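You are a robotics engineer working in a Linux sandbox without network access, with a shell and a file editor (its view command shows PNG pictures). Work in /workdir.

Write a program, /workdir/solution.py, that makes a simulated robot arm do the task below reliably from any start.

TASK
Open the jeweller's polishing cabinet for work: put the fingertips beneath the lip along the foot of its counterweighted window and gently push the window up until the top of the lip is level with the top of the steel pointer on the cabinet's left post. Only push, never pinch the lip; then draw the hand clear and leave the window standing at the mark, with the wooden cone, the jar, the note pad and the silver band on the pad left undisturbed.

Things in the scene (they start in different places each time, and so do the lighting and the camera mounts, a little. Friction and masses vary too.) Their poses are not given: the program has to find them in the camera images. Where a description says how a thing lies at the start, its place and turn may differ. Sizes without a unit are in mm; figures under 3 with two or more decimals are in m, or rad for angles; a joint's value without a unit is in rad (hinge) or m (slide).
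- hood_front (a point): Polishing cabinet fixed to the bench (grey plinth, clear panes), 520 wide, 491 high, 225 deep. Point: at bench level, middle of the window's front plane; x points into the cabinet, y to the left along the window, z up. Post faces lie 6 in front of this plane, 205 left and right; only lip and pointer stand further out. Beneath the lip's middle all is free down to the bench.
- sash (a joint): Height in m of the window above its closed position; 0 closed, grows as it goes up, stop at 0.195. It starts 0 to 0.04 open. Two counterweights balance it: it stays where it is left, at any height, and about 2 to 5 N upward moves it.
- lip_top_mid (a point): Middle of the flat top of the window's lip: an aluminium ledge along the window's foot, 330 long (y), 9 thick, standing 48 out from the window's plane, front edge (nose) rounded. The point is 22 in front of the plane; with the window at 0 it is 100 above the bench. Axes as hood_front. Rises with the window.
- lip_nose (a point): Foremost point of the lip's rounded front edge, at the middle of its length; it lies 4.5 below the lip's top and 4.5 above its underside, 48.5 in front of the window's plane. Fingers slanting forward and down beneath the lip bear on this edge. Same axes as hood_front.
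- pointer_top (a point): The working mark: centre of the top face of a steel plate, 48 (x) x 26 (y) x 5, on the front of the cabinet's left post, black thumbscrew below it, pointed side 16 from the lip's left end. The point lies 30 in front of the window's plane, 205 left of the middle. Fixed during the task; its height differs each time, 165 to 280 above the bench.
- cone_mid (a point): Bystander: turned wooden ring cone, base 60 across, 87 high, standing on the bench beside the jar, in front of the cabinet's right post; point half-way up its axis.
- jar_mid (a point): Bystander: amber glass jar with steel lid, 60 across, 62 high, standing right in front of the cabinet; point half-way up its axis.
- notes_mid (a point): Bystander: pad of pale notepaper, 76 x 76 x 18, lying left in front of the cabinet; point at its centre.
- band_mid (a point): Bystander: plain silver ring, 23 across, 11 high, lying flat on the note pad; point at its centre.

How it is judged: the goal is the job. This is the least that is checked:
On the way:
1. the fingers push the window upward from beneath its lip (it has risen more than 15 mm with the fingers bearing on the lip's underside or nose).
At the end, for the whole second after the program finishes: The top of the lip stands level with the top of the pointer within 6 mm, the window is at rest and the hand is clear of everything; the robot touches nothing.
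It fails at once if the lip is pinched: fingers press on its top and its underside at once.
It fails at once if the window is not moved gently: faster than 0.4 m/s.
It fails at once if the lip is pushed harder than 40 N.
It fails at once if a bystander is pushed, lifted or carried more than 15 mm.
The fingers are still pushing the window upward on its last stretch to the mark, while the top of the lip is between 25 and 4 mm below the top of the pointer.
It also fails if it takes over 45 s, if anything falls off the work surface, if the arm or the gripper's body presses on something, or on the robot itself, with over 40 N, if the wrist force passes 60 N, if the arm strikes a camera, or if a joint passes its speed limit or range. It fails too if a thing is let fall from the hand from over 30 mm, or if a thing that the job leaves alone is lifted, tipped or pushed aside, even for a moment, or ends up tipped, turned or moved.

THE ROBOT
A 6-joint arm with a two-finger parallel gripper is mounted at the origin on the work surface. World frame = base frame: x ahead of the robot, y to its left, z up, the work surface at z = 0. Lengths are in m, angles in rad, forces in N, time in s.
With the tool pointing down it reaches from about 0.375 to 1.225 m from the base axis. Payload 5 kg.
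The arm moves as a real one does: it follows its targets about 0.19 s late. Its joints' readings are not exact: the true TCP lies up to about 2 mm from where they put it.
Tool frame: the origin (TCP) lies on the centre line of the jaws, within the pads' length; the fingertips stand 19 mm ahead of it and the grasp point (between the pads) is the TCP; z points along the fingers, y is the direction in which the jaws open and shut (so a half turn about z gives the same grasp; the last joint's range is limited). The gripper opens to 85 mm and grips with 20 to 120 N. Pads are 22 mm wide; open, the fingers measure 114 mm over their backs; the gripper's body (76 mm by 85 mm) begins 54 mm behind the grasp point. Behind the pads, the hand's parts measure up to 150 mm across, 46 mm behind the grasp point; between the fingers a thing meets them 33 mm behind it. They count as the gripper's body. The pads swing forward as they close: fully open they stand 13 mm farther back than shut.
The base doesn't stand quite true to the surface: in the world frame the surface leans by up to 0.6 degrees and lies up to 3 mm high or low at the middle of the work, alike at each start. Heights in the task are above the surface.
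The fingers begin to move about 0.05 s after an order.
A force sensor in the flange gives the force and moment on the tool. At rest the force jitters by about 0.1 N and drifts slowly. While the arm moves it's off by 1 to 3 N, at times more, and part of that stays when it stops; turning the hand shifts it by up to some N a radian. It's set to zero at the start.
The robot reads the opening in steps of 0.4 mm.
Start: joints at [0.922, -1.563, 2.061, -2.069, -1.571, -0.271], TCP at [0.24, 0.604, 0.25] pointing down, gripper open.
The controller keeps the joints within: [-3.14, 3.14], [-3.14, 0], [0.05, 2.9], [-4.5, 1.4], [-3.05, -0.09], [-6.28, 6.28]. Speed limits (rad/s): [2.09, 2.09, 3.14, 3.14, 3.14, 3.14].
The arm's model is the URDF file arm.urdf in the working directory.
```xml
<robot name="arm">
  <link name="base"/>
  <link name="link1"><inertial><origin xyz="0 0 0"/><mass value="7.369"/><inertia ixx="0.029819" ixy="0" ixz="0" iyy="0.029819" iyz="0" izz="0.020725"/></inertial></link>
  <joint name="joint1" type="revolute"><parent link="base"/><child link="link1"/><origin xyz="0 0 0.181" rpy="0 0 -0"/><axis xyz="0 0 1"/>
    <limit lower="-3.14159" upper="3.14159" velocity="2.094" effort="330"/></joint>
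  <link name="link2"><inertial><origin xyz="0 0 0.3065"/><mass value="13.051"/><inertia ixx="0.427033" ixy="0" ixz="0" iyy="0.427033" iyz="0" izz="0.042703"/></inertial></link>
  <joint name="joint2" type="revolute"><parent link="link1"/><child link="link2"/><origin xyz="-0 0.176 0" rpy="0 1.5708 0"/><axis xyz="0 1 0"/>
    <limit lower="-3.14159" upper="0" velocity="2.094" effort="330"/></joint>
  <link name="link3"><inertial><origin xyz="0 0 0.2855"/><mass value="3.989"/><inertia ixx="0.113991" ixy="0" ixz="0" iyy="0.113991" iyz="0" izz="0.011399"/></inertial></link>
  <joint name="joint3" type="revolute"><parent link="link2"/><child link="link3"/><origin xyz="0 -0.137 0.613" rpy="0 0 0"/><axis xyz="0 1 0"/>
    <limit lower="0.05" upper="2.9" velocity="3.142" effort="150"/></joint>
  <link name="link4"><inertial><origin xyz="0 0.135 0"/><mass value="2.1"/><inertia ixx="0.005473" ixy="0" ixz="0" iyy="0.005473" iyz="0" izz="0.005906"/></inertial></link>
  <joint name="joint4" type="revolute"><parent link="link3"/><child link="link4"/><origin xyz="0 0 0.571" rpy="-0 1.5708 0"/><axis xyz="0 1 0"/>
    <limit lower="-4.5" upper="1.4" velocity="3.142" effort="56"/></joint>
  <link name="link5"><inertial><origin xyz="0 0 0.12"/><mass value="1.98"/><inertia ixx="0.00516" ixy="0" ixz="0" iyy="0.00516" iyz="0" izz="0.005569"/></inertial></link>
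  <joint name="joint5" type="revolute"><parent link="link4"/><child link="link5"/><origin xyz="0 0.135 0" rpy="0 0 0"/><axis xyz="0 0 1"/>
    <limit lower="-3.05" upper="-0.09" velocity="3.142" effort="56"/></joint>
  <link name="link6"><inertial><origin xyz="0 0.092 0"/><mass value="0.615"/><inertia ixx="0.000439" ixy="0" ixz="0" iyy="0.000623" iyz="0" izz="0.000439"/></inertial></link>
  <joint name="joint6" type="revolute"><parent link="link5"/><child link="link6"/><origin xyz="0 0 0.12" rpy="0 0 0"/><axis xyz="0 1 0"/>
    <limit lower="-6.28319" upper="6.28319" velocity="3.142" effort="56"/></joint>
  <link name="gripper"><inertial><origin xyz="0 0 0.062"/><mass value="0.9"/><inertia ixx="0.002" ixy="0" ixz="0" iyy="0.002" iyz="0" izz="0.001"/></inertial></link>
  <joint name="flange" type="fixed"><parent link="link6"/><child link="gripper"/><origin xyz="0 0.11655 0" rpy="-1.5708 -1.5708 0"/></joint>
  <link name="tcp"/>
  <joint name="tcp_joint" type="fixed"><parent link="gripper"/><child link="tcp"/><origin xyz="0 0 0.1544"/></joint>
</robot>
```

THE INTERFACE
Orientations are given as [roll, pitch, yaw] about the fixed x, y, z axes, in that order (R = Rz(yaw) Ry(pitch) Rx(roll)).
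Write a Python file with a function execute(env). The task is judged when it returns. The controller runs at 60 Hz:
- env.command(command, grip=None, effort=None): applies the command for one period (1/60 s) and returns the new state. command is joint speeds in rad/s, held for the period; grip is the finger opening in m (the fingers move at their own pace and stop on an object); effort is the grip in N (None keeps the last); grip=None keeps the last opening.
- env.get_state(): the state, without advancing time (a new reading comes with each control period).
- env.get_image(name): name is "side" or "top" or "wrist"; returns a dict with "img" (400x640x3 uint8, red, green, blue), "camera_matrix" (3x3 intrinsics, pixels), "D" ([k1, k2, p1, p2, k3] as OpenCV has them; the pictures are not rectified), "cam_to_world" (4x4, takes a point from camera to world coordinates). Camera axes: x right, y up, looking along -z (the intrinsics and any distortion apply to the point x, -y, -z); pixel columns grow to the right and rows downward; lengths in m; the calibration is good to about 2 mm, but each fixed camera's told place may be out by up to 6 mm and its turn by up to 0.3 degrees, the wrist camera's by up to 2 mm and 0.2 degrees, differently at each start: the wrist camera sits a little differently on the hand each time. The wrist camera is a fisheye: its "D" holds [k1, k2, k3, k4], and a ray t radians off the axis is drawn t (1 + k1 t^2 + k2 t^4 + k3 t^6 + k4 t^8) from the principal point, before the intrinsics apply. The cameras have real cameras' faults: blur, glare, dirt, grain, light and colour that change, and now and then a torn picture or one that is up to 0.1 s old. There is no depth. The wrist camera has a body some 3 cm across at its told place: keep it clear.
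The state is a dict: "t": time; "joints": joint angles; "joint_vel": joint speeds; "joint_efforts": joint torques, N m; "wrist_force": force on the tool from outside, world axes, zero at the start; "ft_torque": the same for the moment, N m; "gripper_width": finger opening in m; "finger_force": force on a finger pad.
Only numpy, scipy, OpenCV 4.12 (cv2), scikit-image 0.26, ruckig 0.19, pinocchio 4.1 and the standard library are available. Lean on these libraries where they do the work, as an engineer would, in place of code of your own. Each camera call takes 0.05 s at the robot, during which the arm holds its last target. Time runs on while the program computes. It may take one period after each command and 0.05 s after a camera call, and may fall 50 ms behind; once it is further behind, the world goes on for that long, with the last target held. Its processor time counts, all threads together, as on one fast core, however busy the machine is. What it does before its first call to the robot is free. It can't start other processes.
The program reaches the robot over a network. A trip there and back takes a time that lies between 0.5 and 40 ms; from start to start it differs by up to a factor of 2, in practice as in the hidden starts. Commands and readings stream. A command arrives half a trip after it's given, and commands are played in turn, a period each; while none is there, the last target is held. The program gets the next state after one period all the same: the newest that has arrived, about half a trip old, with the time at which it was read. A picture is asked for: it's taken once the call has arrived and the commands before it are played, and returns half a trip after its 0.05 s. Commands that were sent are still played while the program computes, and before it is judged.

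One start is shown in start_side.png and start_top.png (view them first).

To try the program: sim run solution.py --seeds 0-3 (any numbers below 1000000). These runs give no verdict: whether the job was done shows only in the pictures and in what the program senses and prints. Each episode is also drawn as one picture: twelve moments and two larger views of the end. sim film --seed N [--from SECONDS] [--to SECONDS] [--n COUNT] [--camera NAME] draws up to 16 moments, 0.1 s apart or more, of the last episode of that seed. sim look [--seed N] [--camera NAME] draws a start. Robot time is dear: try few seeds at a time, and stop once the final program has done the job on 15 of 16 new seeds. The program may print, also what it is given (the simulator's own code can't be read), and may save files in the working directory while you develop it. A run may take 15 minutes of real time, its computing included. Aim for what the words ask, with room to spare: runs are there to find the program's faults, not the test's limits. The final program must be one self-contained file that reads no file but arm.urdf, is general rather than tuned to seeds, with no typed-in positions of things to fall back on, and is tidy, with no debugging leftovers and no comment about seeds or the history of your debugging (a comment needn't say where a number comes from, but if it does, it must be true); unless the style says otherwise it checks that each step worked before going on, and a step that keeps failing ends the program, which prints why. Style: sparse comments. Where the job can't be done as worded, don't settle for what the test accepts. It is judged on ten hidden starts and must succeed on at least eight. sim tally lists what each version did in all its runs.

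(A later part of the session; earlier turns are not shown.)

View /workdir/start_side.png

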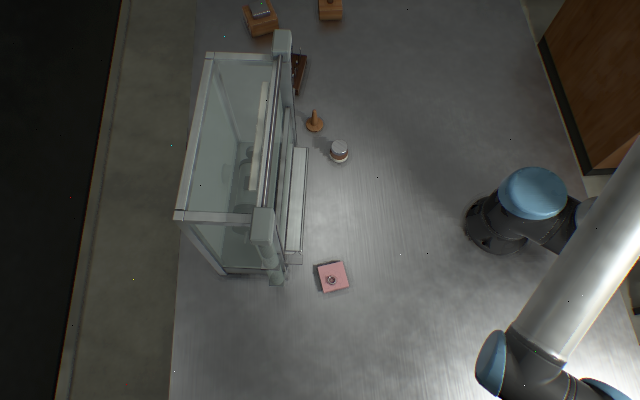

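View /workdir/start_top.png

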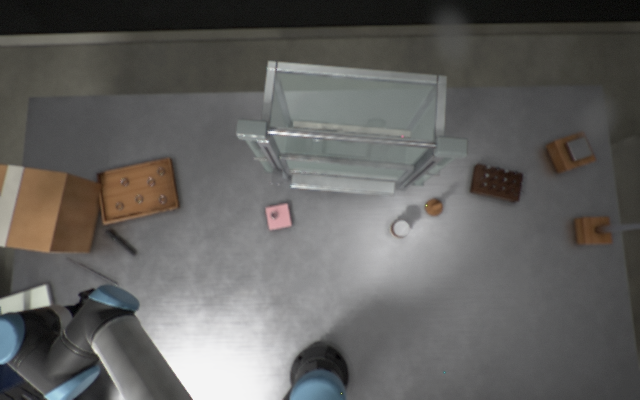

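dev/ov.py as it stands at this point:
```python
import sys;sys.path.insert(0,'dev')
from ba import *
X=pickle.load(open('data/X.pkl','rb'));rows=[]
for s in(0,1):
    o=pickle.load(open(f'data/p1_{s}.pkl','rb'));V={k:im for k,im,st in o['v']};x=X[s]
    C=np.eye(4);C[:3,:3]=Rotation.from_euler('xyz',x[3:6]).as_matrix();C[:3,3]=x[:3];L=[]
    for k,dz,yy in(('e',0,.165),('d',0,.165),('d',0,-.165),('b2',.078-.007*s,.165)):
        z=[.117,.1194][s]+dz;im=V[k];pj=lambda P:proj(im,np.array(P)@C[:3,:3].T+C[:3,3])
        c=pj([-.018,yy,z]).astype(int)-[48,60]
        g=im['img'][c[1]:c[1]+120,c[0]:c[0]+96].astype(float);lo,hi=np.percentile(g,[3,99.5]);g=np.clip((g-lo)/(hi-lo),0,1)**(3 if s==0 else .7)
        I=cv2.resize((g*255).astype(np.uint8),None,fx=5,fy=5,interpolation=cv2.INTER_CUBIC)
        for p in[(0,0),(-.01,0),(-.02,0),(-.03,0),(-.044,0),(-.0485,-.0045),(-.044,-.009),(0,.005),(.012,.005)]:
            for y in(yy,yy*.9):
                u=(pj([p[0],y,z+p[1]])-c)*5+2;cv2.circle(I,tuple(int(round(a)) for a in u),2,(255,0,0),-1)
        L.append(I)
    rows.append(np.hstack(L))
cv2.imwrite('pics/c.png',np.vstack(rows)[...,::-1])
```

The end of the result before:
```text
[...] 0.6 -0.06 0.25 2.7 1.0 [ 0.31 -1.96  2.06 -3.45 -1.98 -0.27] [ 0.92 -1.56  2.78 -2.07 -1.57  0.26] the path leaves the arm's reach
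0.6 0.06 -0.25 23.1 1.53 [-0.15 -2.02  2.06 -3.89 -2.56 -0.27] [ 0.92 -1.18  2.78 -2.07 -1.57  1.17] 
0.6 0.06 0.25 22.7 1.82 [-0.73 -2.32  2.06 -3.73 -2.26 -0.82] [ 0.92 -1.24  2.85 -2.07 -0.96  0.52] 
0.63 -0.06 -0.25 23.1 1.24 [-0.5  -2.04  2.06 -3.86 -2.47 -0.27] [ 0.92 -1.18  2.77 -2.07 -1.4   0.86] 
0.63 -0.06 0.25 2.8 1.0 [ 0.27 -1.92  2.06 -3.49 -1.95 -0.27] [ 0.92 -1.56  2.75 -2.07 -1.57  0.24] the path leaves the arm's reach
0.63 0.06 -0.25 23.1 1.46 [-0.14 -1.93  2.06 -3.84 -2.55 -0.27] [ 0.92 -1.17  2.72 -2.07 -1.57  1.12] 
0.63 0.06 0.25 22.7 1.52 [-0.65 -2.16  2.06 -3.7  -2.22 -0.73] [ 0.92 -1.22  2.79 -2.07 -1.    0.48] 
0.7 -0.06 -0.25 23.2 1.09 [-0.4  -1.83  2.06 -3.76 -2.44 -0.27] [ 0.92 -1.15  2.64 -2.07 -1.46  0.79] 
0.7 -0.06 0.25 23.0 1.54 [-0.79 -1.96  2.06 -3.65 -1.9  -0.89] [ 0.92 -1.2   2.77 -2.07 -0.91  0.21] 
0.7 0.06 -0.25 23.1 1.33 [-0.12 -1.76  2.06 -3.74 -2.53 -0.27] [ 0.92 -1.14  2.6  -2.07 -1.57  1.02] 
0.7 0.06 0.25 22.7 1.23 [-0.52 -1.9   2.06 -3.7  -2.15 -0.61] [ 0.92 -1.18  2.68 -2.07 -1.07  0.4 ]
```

```bash
cd /workdir; cat > dev/mkrec.sh <<'E'
cat solution.py > dev/rec.py
cat >> dev/rec.py <<'F'

_execute=execute
def execute(env):
    import pickle,time
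    class R:
        ims=[];log=[]
        def get_state(s):return env.get_state()
        def get_image(s,n):
            im=env.get_image(n);s.ims.append((n,im,env.get_state()));return im
        def command(s,*a,**k):
            st=env.command(*a,**k);s.log.append(st);return st
    r=R();r.ims=[];r.log=[]
    try:_execute(r)
    finally:
        f='data/r_%d.pkl'%(time.time()*1000%1e9);pickle.dump((r.ims,r.log),open(f,'wb'));print(f)
F
E
sh dev/mkrec.sh; sim run dev/rec.py --seeds 2-5
```

```text
seed 2: ran (25.62 s, 0.83 s of it while the program computed)
  peaks (forces smoothed over 0.04 s; joint_speed as a share of its limit): {'wrist_N': 5.48, 'joint_speed': 0.4}
  printed:
    Lip at 110.1 mm, mark at 184.1 mm
    The lip stands -1.6 mm from the mark
    data/r_218661443.pkl
seed 3: ran (38.84 s, 0.92 s of it while the program computed)
  peaks (forces smoothed over 0.04 s; joint_speed as a share of its limit): {'wrist_N': 8.79, 'joint_speed': 0.45}
  printed:
    Lip at 130.8 mm, mark at 219.8 mm
    The lip stands -2.3 mm from the mark
    The lip stands -0.5 mm from the mark
    data/r_218673972.pkl
seed 4: ran (39.24 s, 0.91 s of it while the program computed)
  peaks (forces smoothed over 0.04 s; joint_speed as a share of its limit): {'wrist_N': 5.64, 'joint_speed': 0.41}
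  printed:
    Lip at 134.8 mm, mark at 255.9 mm
    The lip stands -2.8 mm from the mark
    The lip stands -0.5 mm from the mark
    data/r_218676184.pkl
seed 5: ran (26.02 s, 0.8 s of it while the program computed)
  peaks (forces smoothed over 0.04 s; joint_speed as a share of its limit): {'wrist_N': 4.63, 'joint_speed': 0.41}
  printed:
    Lip at 99.6 mm, mark at 209.0 mm
    The lip stands -1.8 mm from the mark
    data/r_218663032.pkl
seed 2 drawn, picture: /workdir/pics/film_8_2.png
seed 3 drawn, picture: /workdir/pics/film_8_3.png
seed 4 drawn, picture: /workdir/pics/film_8_4.png
seed 5 drawn, picture: /workdir/pics/film_8_5.png
4 run
```

View /workdir/pics/film_8_4.png

```bash
cd /workdir; cat > dev/rp.py <<'E'
import sys,pickle,time,glob;sys.path.insert(0,'.')
import numpy as np, solution as S,cv2
np.set_printoptions(precision=4,suppress=True,linewidth=200)
class E:
    def __init__(s,ims):s.ims=list(ims)
    def get_image(s,n):return s.ims.pop(0)[1]
def load(f):
    ims,log=pickle.load(open(f,'rb'));V=[]
    for i in range(0,len(ims),3):
        v=S.View(E(ims[i:i+3]),ims[i][0]);v.img=ims[i][1]['img'];v.t=ims[i][2]['t'];V.append(v)
    return V,log
def draw(v,c,k=1):
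    g=v.img.astype(float);I=(np.clip(g/np.percentile(g,99.5),0,1)**(np.log(.5)/np.log(min(.8,np.median(g)/np.percentile(g,99.5))))*255).astype(np.uint8)[...,::-1]
    I=cv2.resize(I,None,fx=k,fy=k,interpolation=2).copy()
    idx,m,n,ct=S.edge_profiles(v,c,S.PART>=0,np.array([0.]))
    for p,i in zip(m,idx):cv2.circle(I,tuple(np.rint((p*k+(k-1)/2)*16).astype(int).tolist()),16,[(0,0,255),(255,0,0),(0,200,255)][S.PART[i]],-1,cv2.LINE_AA,4)
    return I
if __name__=='__main__':
    rows=[]
    for f in sorted(glob.glob('data/r_*')):
        V,log=load(f);r=S.locate_cabinet(V[:2]);c=S.measure_cabinet(V[2:6],r);c2=S.measure_again(V[6:9],S.replace(c,lip=c.mark));print(f,r.placement,c,c2,sep='\n  ')
        rows.append(np.hstack([draw(v,c)[:320] for v in V[2:6:3]]+[draw(V[7],c2)[:320]]))
    cv2.imwrite('pics/c.png',np.vstack(rows))
E
OMP_NUM_THREADS=1 python dev/rp.py
```

View /workdir/pics/c.png

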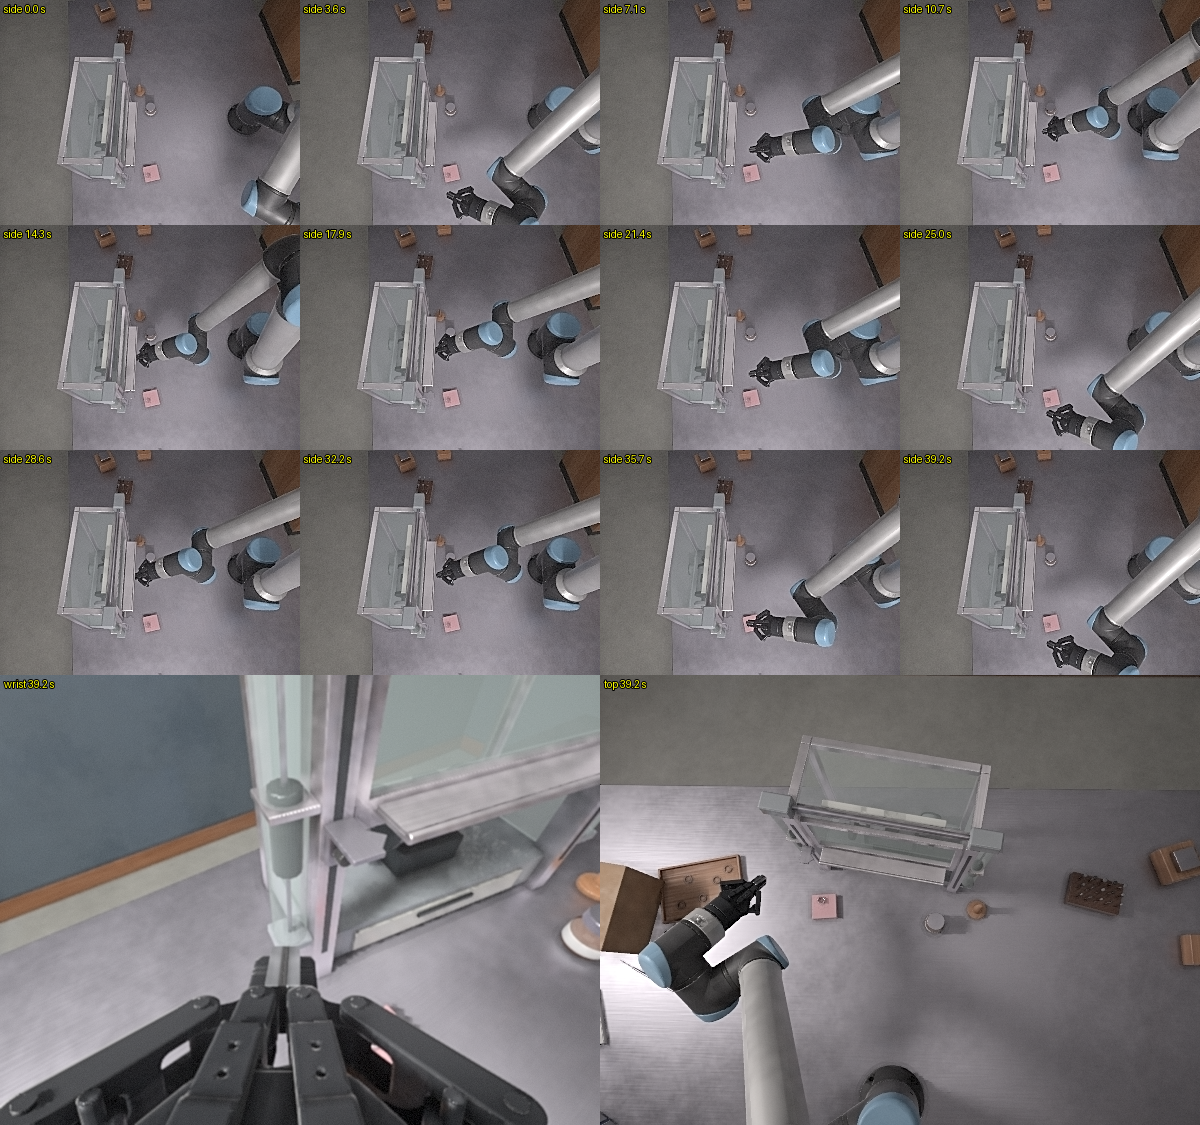

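```text
data/r_218661443.pkl
  [ 0.688 -0.078  0.     0.     0.    -0.175]
  Cabinet(placement=array([ 0.6781, -0.089 ,  0.0004, -0.0125,  0.0038, -0.1644]), lip=np.float64(0.11010416794956325), mark=np.float64(0.18408913189948084))
  Cabinet(placement=array([ 0.679 , -0.089 , -0.0001, -0.0125, -0.0002, -0.1659]), lip=np.float64(0.18260686223366948), mark=np.float64(0.18423634667093586))
data/r_218663032.pkl
  [ 0.684  0.034  0.     0.     0.    -0.1  ]
  Cabinet(placement=array([ 0.6824,  0.0245,  0.0025, -0.0095,  0.0027, -0.0849]), lip=np.float64(0.09964660887852865), mark=np.float64(0.20902230854212153))
  Cabinet(placement=array([ 0.6828,  0.0245,  0.002 , -0.0097, -0.0002, -0.0858]), lip=np.float64(0.20782841508788533), mark=np.float64(0.20964051320758664))
data/r_218673972.pkl
  [ 0.684 -0.11   0.     0.     0.     0.05 ]
  Cabinet(placement=array([ 0.677 , -0.1102, -0.    , -0.0108,  0.0091,  0.034 ]), lip=np.float64(0.13079110928527982), mark=np.float64(0.21976729145624085))
  Cabinet(placement=array([ 0.6781, -0.11  ,  0.0023, -0.0113,  0.0061,  0.0345]), lip=np.float64(0.21518823252865008), mark=np.float64(0.21748054837667352))
data/r_218676184.pkl
  [ 0.664  0.03   0.     0.     0.    -0.175]
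  Cabinet(placement=array([ 0.6638,  0.0247, -0.    , -0.0101,  0.0042, -0.1641]), lip=np.float64(0.13482867436632537), mark=np.float64(0.2559287882141461))
  Cabinet(placement=array([ 0.6643,  0.0243,  0.0009, -0.0121,  0.0021, -0.1642]), lip=np.float64(0.25283610398787454), mark=np.float64(0.2556457023652786))
```

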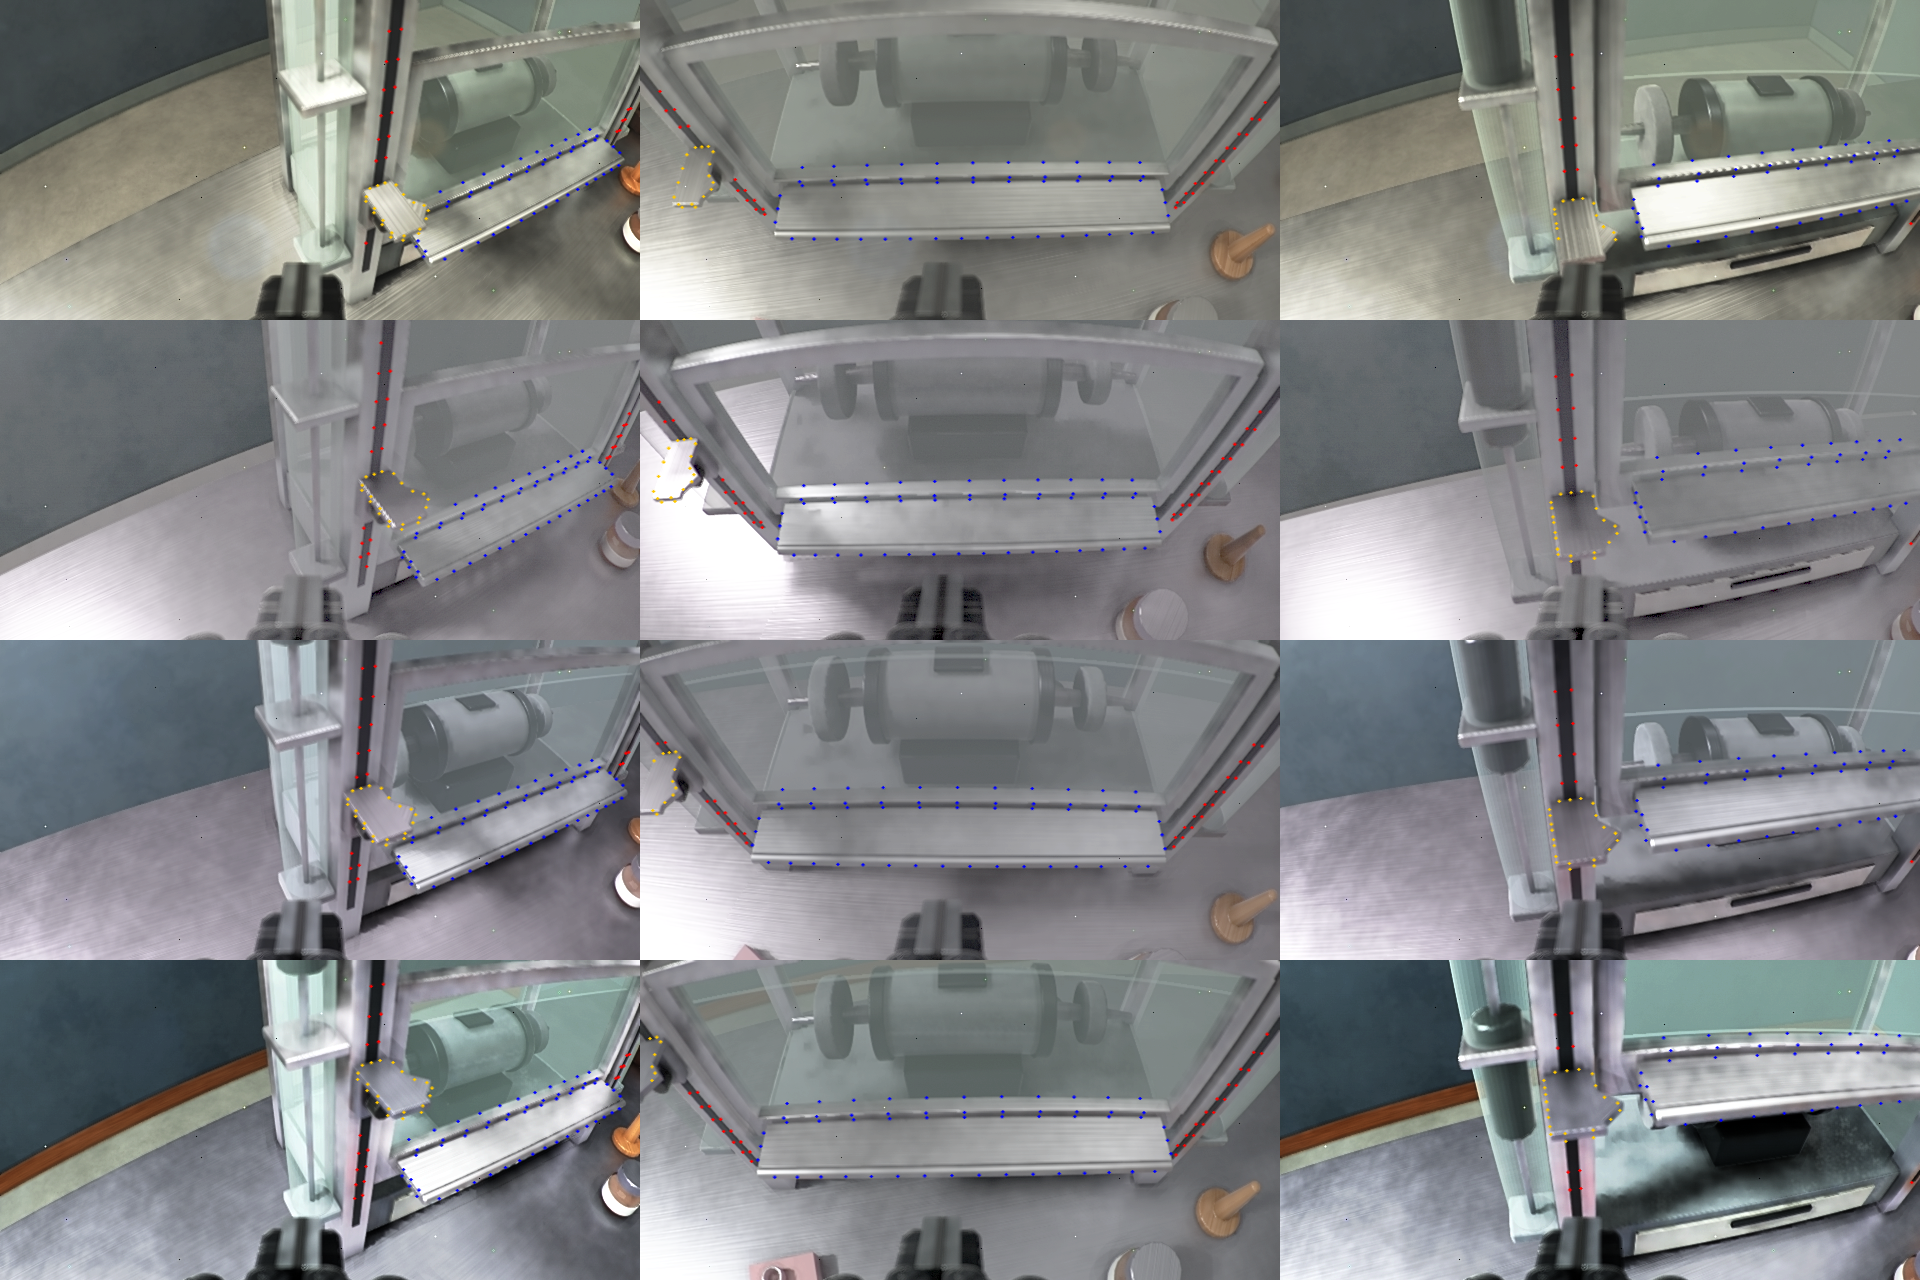

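```bash
cd /workdir; cat > dev/bundle.py <<'E'
import sys;sys.path.insert(0,'dev')
from rp import *
from scipy.optimize import least_squares
from scipy.spatial.transform import Rotation
E0=S.ENDS.copy();W=S.PART==S.WINDOW;Pn=S.PART==S.POINTER
rail=[W&(E0[:,0,0]==x)&(E0[:,1,0]==x)&(E0[:,0,2]==z) for x,z in sorted({(e[0,0],e[0,2]) for e in E0[W&(S.RADIUS==0)] if e[0,0]==e[1,0]})]
israil=sum(rail)>0
def setup(v,m):v.pose=v.p0@S.transform(m[:3],Rotation.from_rotvec(m[3:]))
def cab(x,i):return S.Cabinet(x[:6],x[7+(i>=4)],x[6])
out=[];runs=[]
for f in sorted(glob.glob('data/r_*')):
    V,log=load(f);r=S.locate_cabinet(V[:2]);c=S.measure_cabinet(V[2:6],r);c2=S.measure_again(V[6:9],S.replace(c,lip=c.mark));V=V[2:9]
    for v in V:v.p0=v.pose.copy()
    x=np.r_[c.placement,c.mark,c.lip,c2.lip,np.zeros(6)]
    for it in range(4):
        sh=np.arange(-2.5,2.6,.125);M=[]
        for i,v in enumerate(V):
            setup(v,x[9:]);idx,m,n,ct=S.edge_profiles(v,cab(x,i),~israil,sh);p=ct.argmax(1);st=ct.max(1);ok=(p>0)&(p<len(sh)-1)&(st>.003)
            M.append((idx[ok],(m+sh[p,None]*n)[ok],n[ok],S.saturate(st[ok])))
        def res(d):
            y=x+d/1000;R=[]
            for i,(v,(idx,t,n,w)) in enumerate(zip(V,M)):
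                setup(v,y[9:]);R.append(((S.edge_pixels(v,cab(y,i),idx)[0].mean(1)-t)*n).sum(1)*w)
            return np.concatenate(R+[y[9:12]/.0015,y[12:]/.002])
        F=least_squares(res,np.zeros(15),loss='cauchy',f_scale=.7);res(F.x);x=x+F.x/1000
    print(f,(x*1e3).round(1),'err %.1f'%((x[8]-x[6])*1e3),np.median(abs(F.fun)).round(2))
    runs.append((V,x,M,F.fun))
# residual per edge class
I=np.concatenate([m[0] for r in runs for m in r[2]]);R=np.concatenate([r[3][:-6] for r in runs]);VI=np.concatenate([[i]*len(m[0]) for r in runs for i,m in enumerate(r[2])])
for k in np.flatnonzero(Pn|(W&(E0[:,0,1]==E0[:,1,1]))):
    print(E0[k].mean(0),[round(float(np.median(R[(I==k)&(VI==i)])),1) if((I==k)&(VI==i)).any() else None for i in range(7)])
print('nose',[np.median(R[(S.RADIUS[I]>0)&(VI==i)]).round(2) for i in range(7)])
xs=np.arange(-.015,.025,.0002);zs=np.arange(.025,-.015,-.0002);XX,ZZ=np.meshgrid(xs,zs);T=[]
from scipy.ndimage import map_coordinates as mc
for V,x,M,_ in runs:
    A=[]
    for i,v in enumerate(V):
        c=cab(x,i);g=0;n=0
        for y in np.linspace(.03,.13,12):
            uv=v.project(S.apply(c.pose,np.stack([XX,XX*0+y,ZZ+c.lip],-1)));ok=v.shows(uv).all()
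            if ok:g=g+mc(v.gradient[1],[uv[...,1],uv[...,0]],order=1);n+=1
        a=abs(g/max(n,1))+XX*0;A.append((a/(a.max()+1e-9))**1.5)
    T.append(np.stack([(A[0]+A[1])/2,(A[2]+A[3])/2,(A[5]+A[6])/2],-1))
L=[]
for a in T[:5]+[np.mean(T,0)]:
    I=cv2.resize((a*255).astype(np.uint8),None,fx=3,fy=3)
    for i in range(0,600,75):
        I[i,::4]=255;I[::4,i]=255;cv2.putText(I,str(round(25-i/15)),(0,i+12),0,.4,(255,255,255));cv2.putText(I,str(round(-15+i/15)),(i,595),0,.4,(255,255,255))
    L.append(I)
L+=[L[0]*0]*(6-len(L));cv2.imwrite('pics/c.png',np.vstack([np.hstack(L[:3]),np.hstack(L[3:])]))
E
OMP_NUM_THREADS=1 python dev/bundle.py
```

View /workdir/pics/c.png

```text
data/r_218661443.pkl [ 678.3  -88.3    1.8  -11.5    4.8 -165.4  183.   107.5  180.2   -0.4   -0.5    0.     0.3   -0.5    1.2] err -2.8 0.23
data/r_218663032.pkl [680.8  25.7   3.1 -10.3   5.2 -85.5 208.5  97.6 205.6  -0.8   1.2  -0.8  -0.2  -0.6   0.2] err -2.9 0.33
data/r_218673972.pkl [ 678.6 -110.4    2.7   -8.3    7.9   31.6  215.8  124.4  212.8   -0.1   -0.5    2.7    0.9    1.1    5.7] err -3.1 0.35
data/r_218676184.pkl [ 663.4   24.8    1.6   -9.2    5.1 -166.6  253.7  130.9  250.9    0.1    0.     0.3   -0.    -0.7    4.2] err -2.9 0.24
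[-0.0112  0.165   0.    ] [0.1, 1.0, 0.7, 0.1, 0.5, 0.6, -0.0]
[-0.0235  0.165   0.    ] [0.5, None, 0.7, -0.0, 0.6, 0.7, 0.1]
[-0.0358  0.165   0.    ] [0.5, None, None, 0.0, 1.1, 0.6, 0.1]
[-0.0112  0.165  -0.009 ] [-0.2, None, None, None, None, 0.1, 0.5]
[-0.0235  0.165  -0.009 ] [-0.1, None, None, None, None, 0.1, 0.0]
[-0.0358  0.165  -0.009 ] [0.1, None, None, None, None, 0.2, 0.1]
[-0.0112 -0.165   0.    ] [-0.2, None, -0.4, -0.3, None, None, -0.5]
[-0.0235 -0.165   0.    ] [-0.2, None, -0.3, -0.2, None, None, -0.3]
[-0.0358 -0.165   0.    ] [-0.1, None, -0.2, -0.0, None, None, None]
[-0.0112 -0.165  -0.009 ] [None, None, None, None, None, None, None]
[-0.0235 -0.165  -0.009 ] [None, None, None, None, None, None, None]
[-0.0358 -0.165  -0.009 ] [None, None, None, None, None, None, None]
[-0.0217  0.192   0.    ] [-0.3, -0.0, -0.2, 0.8, -0.2, 0.3, -0.2]
[-0.0112  0.192   0.    ] [-0.5, -0.8, -0.2, 0.5, -0.4, -0.0, -0.4]
[-0.006   0.1985  0.    ] [-0.1, -0.3, -0.8, -0.8, -1.1, -0.6, -0.1]
[-0.006   0.2115  0.    ] [-0.1, -0.4, -0.5, -0.9, -0.4, -0.5, -0.1]
[-0.012  0.218  0.   ] [-1.3, -0.8, -0.8, -0.3, -0.5, -0.7, -0.1]
[-0.024  0.218  0.   ] [0.2, -1.3, -1.2, -0.3, 0.2, -0.9, 0.1]
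[-0.036  0.218  0.   ] [0.1, -0.8, -1.0, 0.2, -0.7, -0.5, -0.1]
[-0.048  0.218  0.   ] [-0.6, -0.6, 1.1, -0.1, 0.8, 0.2, 0.1]
[-0.054   0.2115  0.    ] [-0.1, 0.4, 0.0, 0.6, 0.1, 0.4, -0.1]
[-0.054   0.1985  0.    ] [-0.5, 0.5, -0.3, 0.4, -0.1, 0.6, -0.1]
[-0.0483  0.1893  0.    ] [-1.6, 0.9, -1.2, -0.1, -1.2, 1.1, -1.2]
[-0.0427  0.1837  0.    ] [-1.6, 0.8, -1.1, -0.1, -1.3, 0.8, -1.4]
[-0.0373  0.1837  0.    ] [1.4, 1.9, 1.6, None, 1.9, 1.6, 1.9]
[-0.0318  0.1893  0.    ] [1.7, 1.9, 1.6, None, 1.9, 1.5, 1.5]
[-0.012  0.218 -0.005] [-1.6, -0.6, None, None, None, -1.0, -1.3]
[-0.024  0.218 -0.005] [-0.6, -0.7, None, None, None, -0.8, -1.0]
[-0.036  0.218 -0.005] [-0.8, -0.6, None, None, None, -1.2, -0.8]
[-0.048  0.218 -0.005] [-0.2, -0.7, None, None, None, 0.1, -0.9]
[-0.054   0.2115 -0.005 ] [-0.5, -0.1, -0.5, -0.2, -0.9, -0.0, -0.3]
[-0.054   0.1985 -0.005 ] [-0.4, -1.2, -0.3, -0.4, -0.3, -1.0, -0.3]
[-0.006  0.205  0.   ] [0.1, 0.1, -0.2, -0.9, -0.3, -0.0, 0.2]
nose [np.float64(0.12), np.float64(0.17), np.float64(-0.23), np.float64(0.01), np.float64(-0.14), np.float64(0.1), np.float64(0.1)]
```

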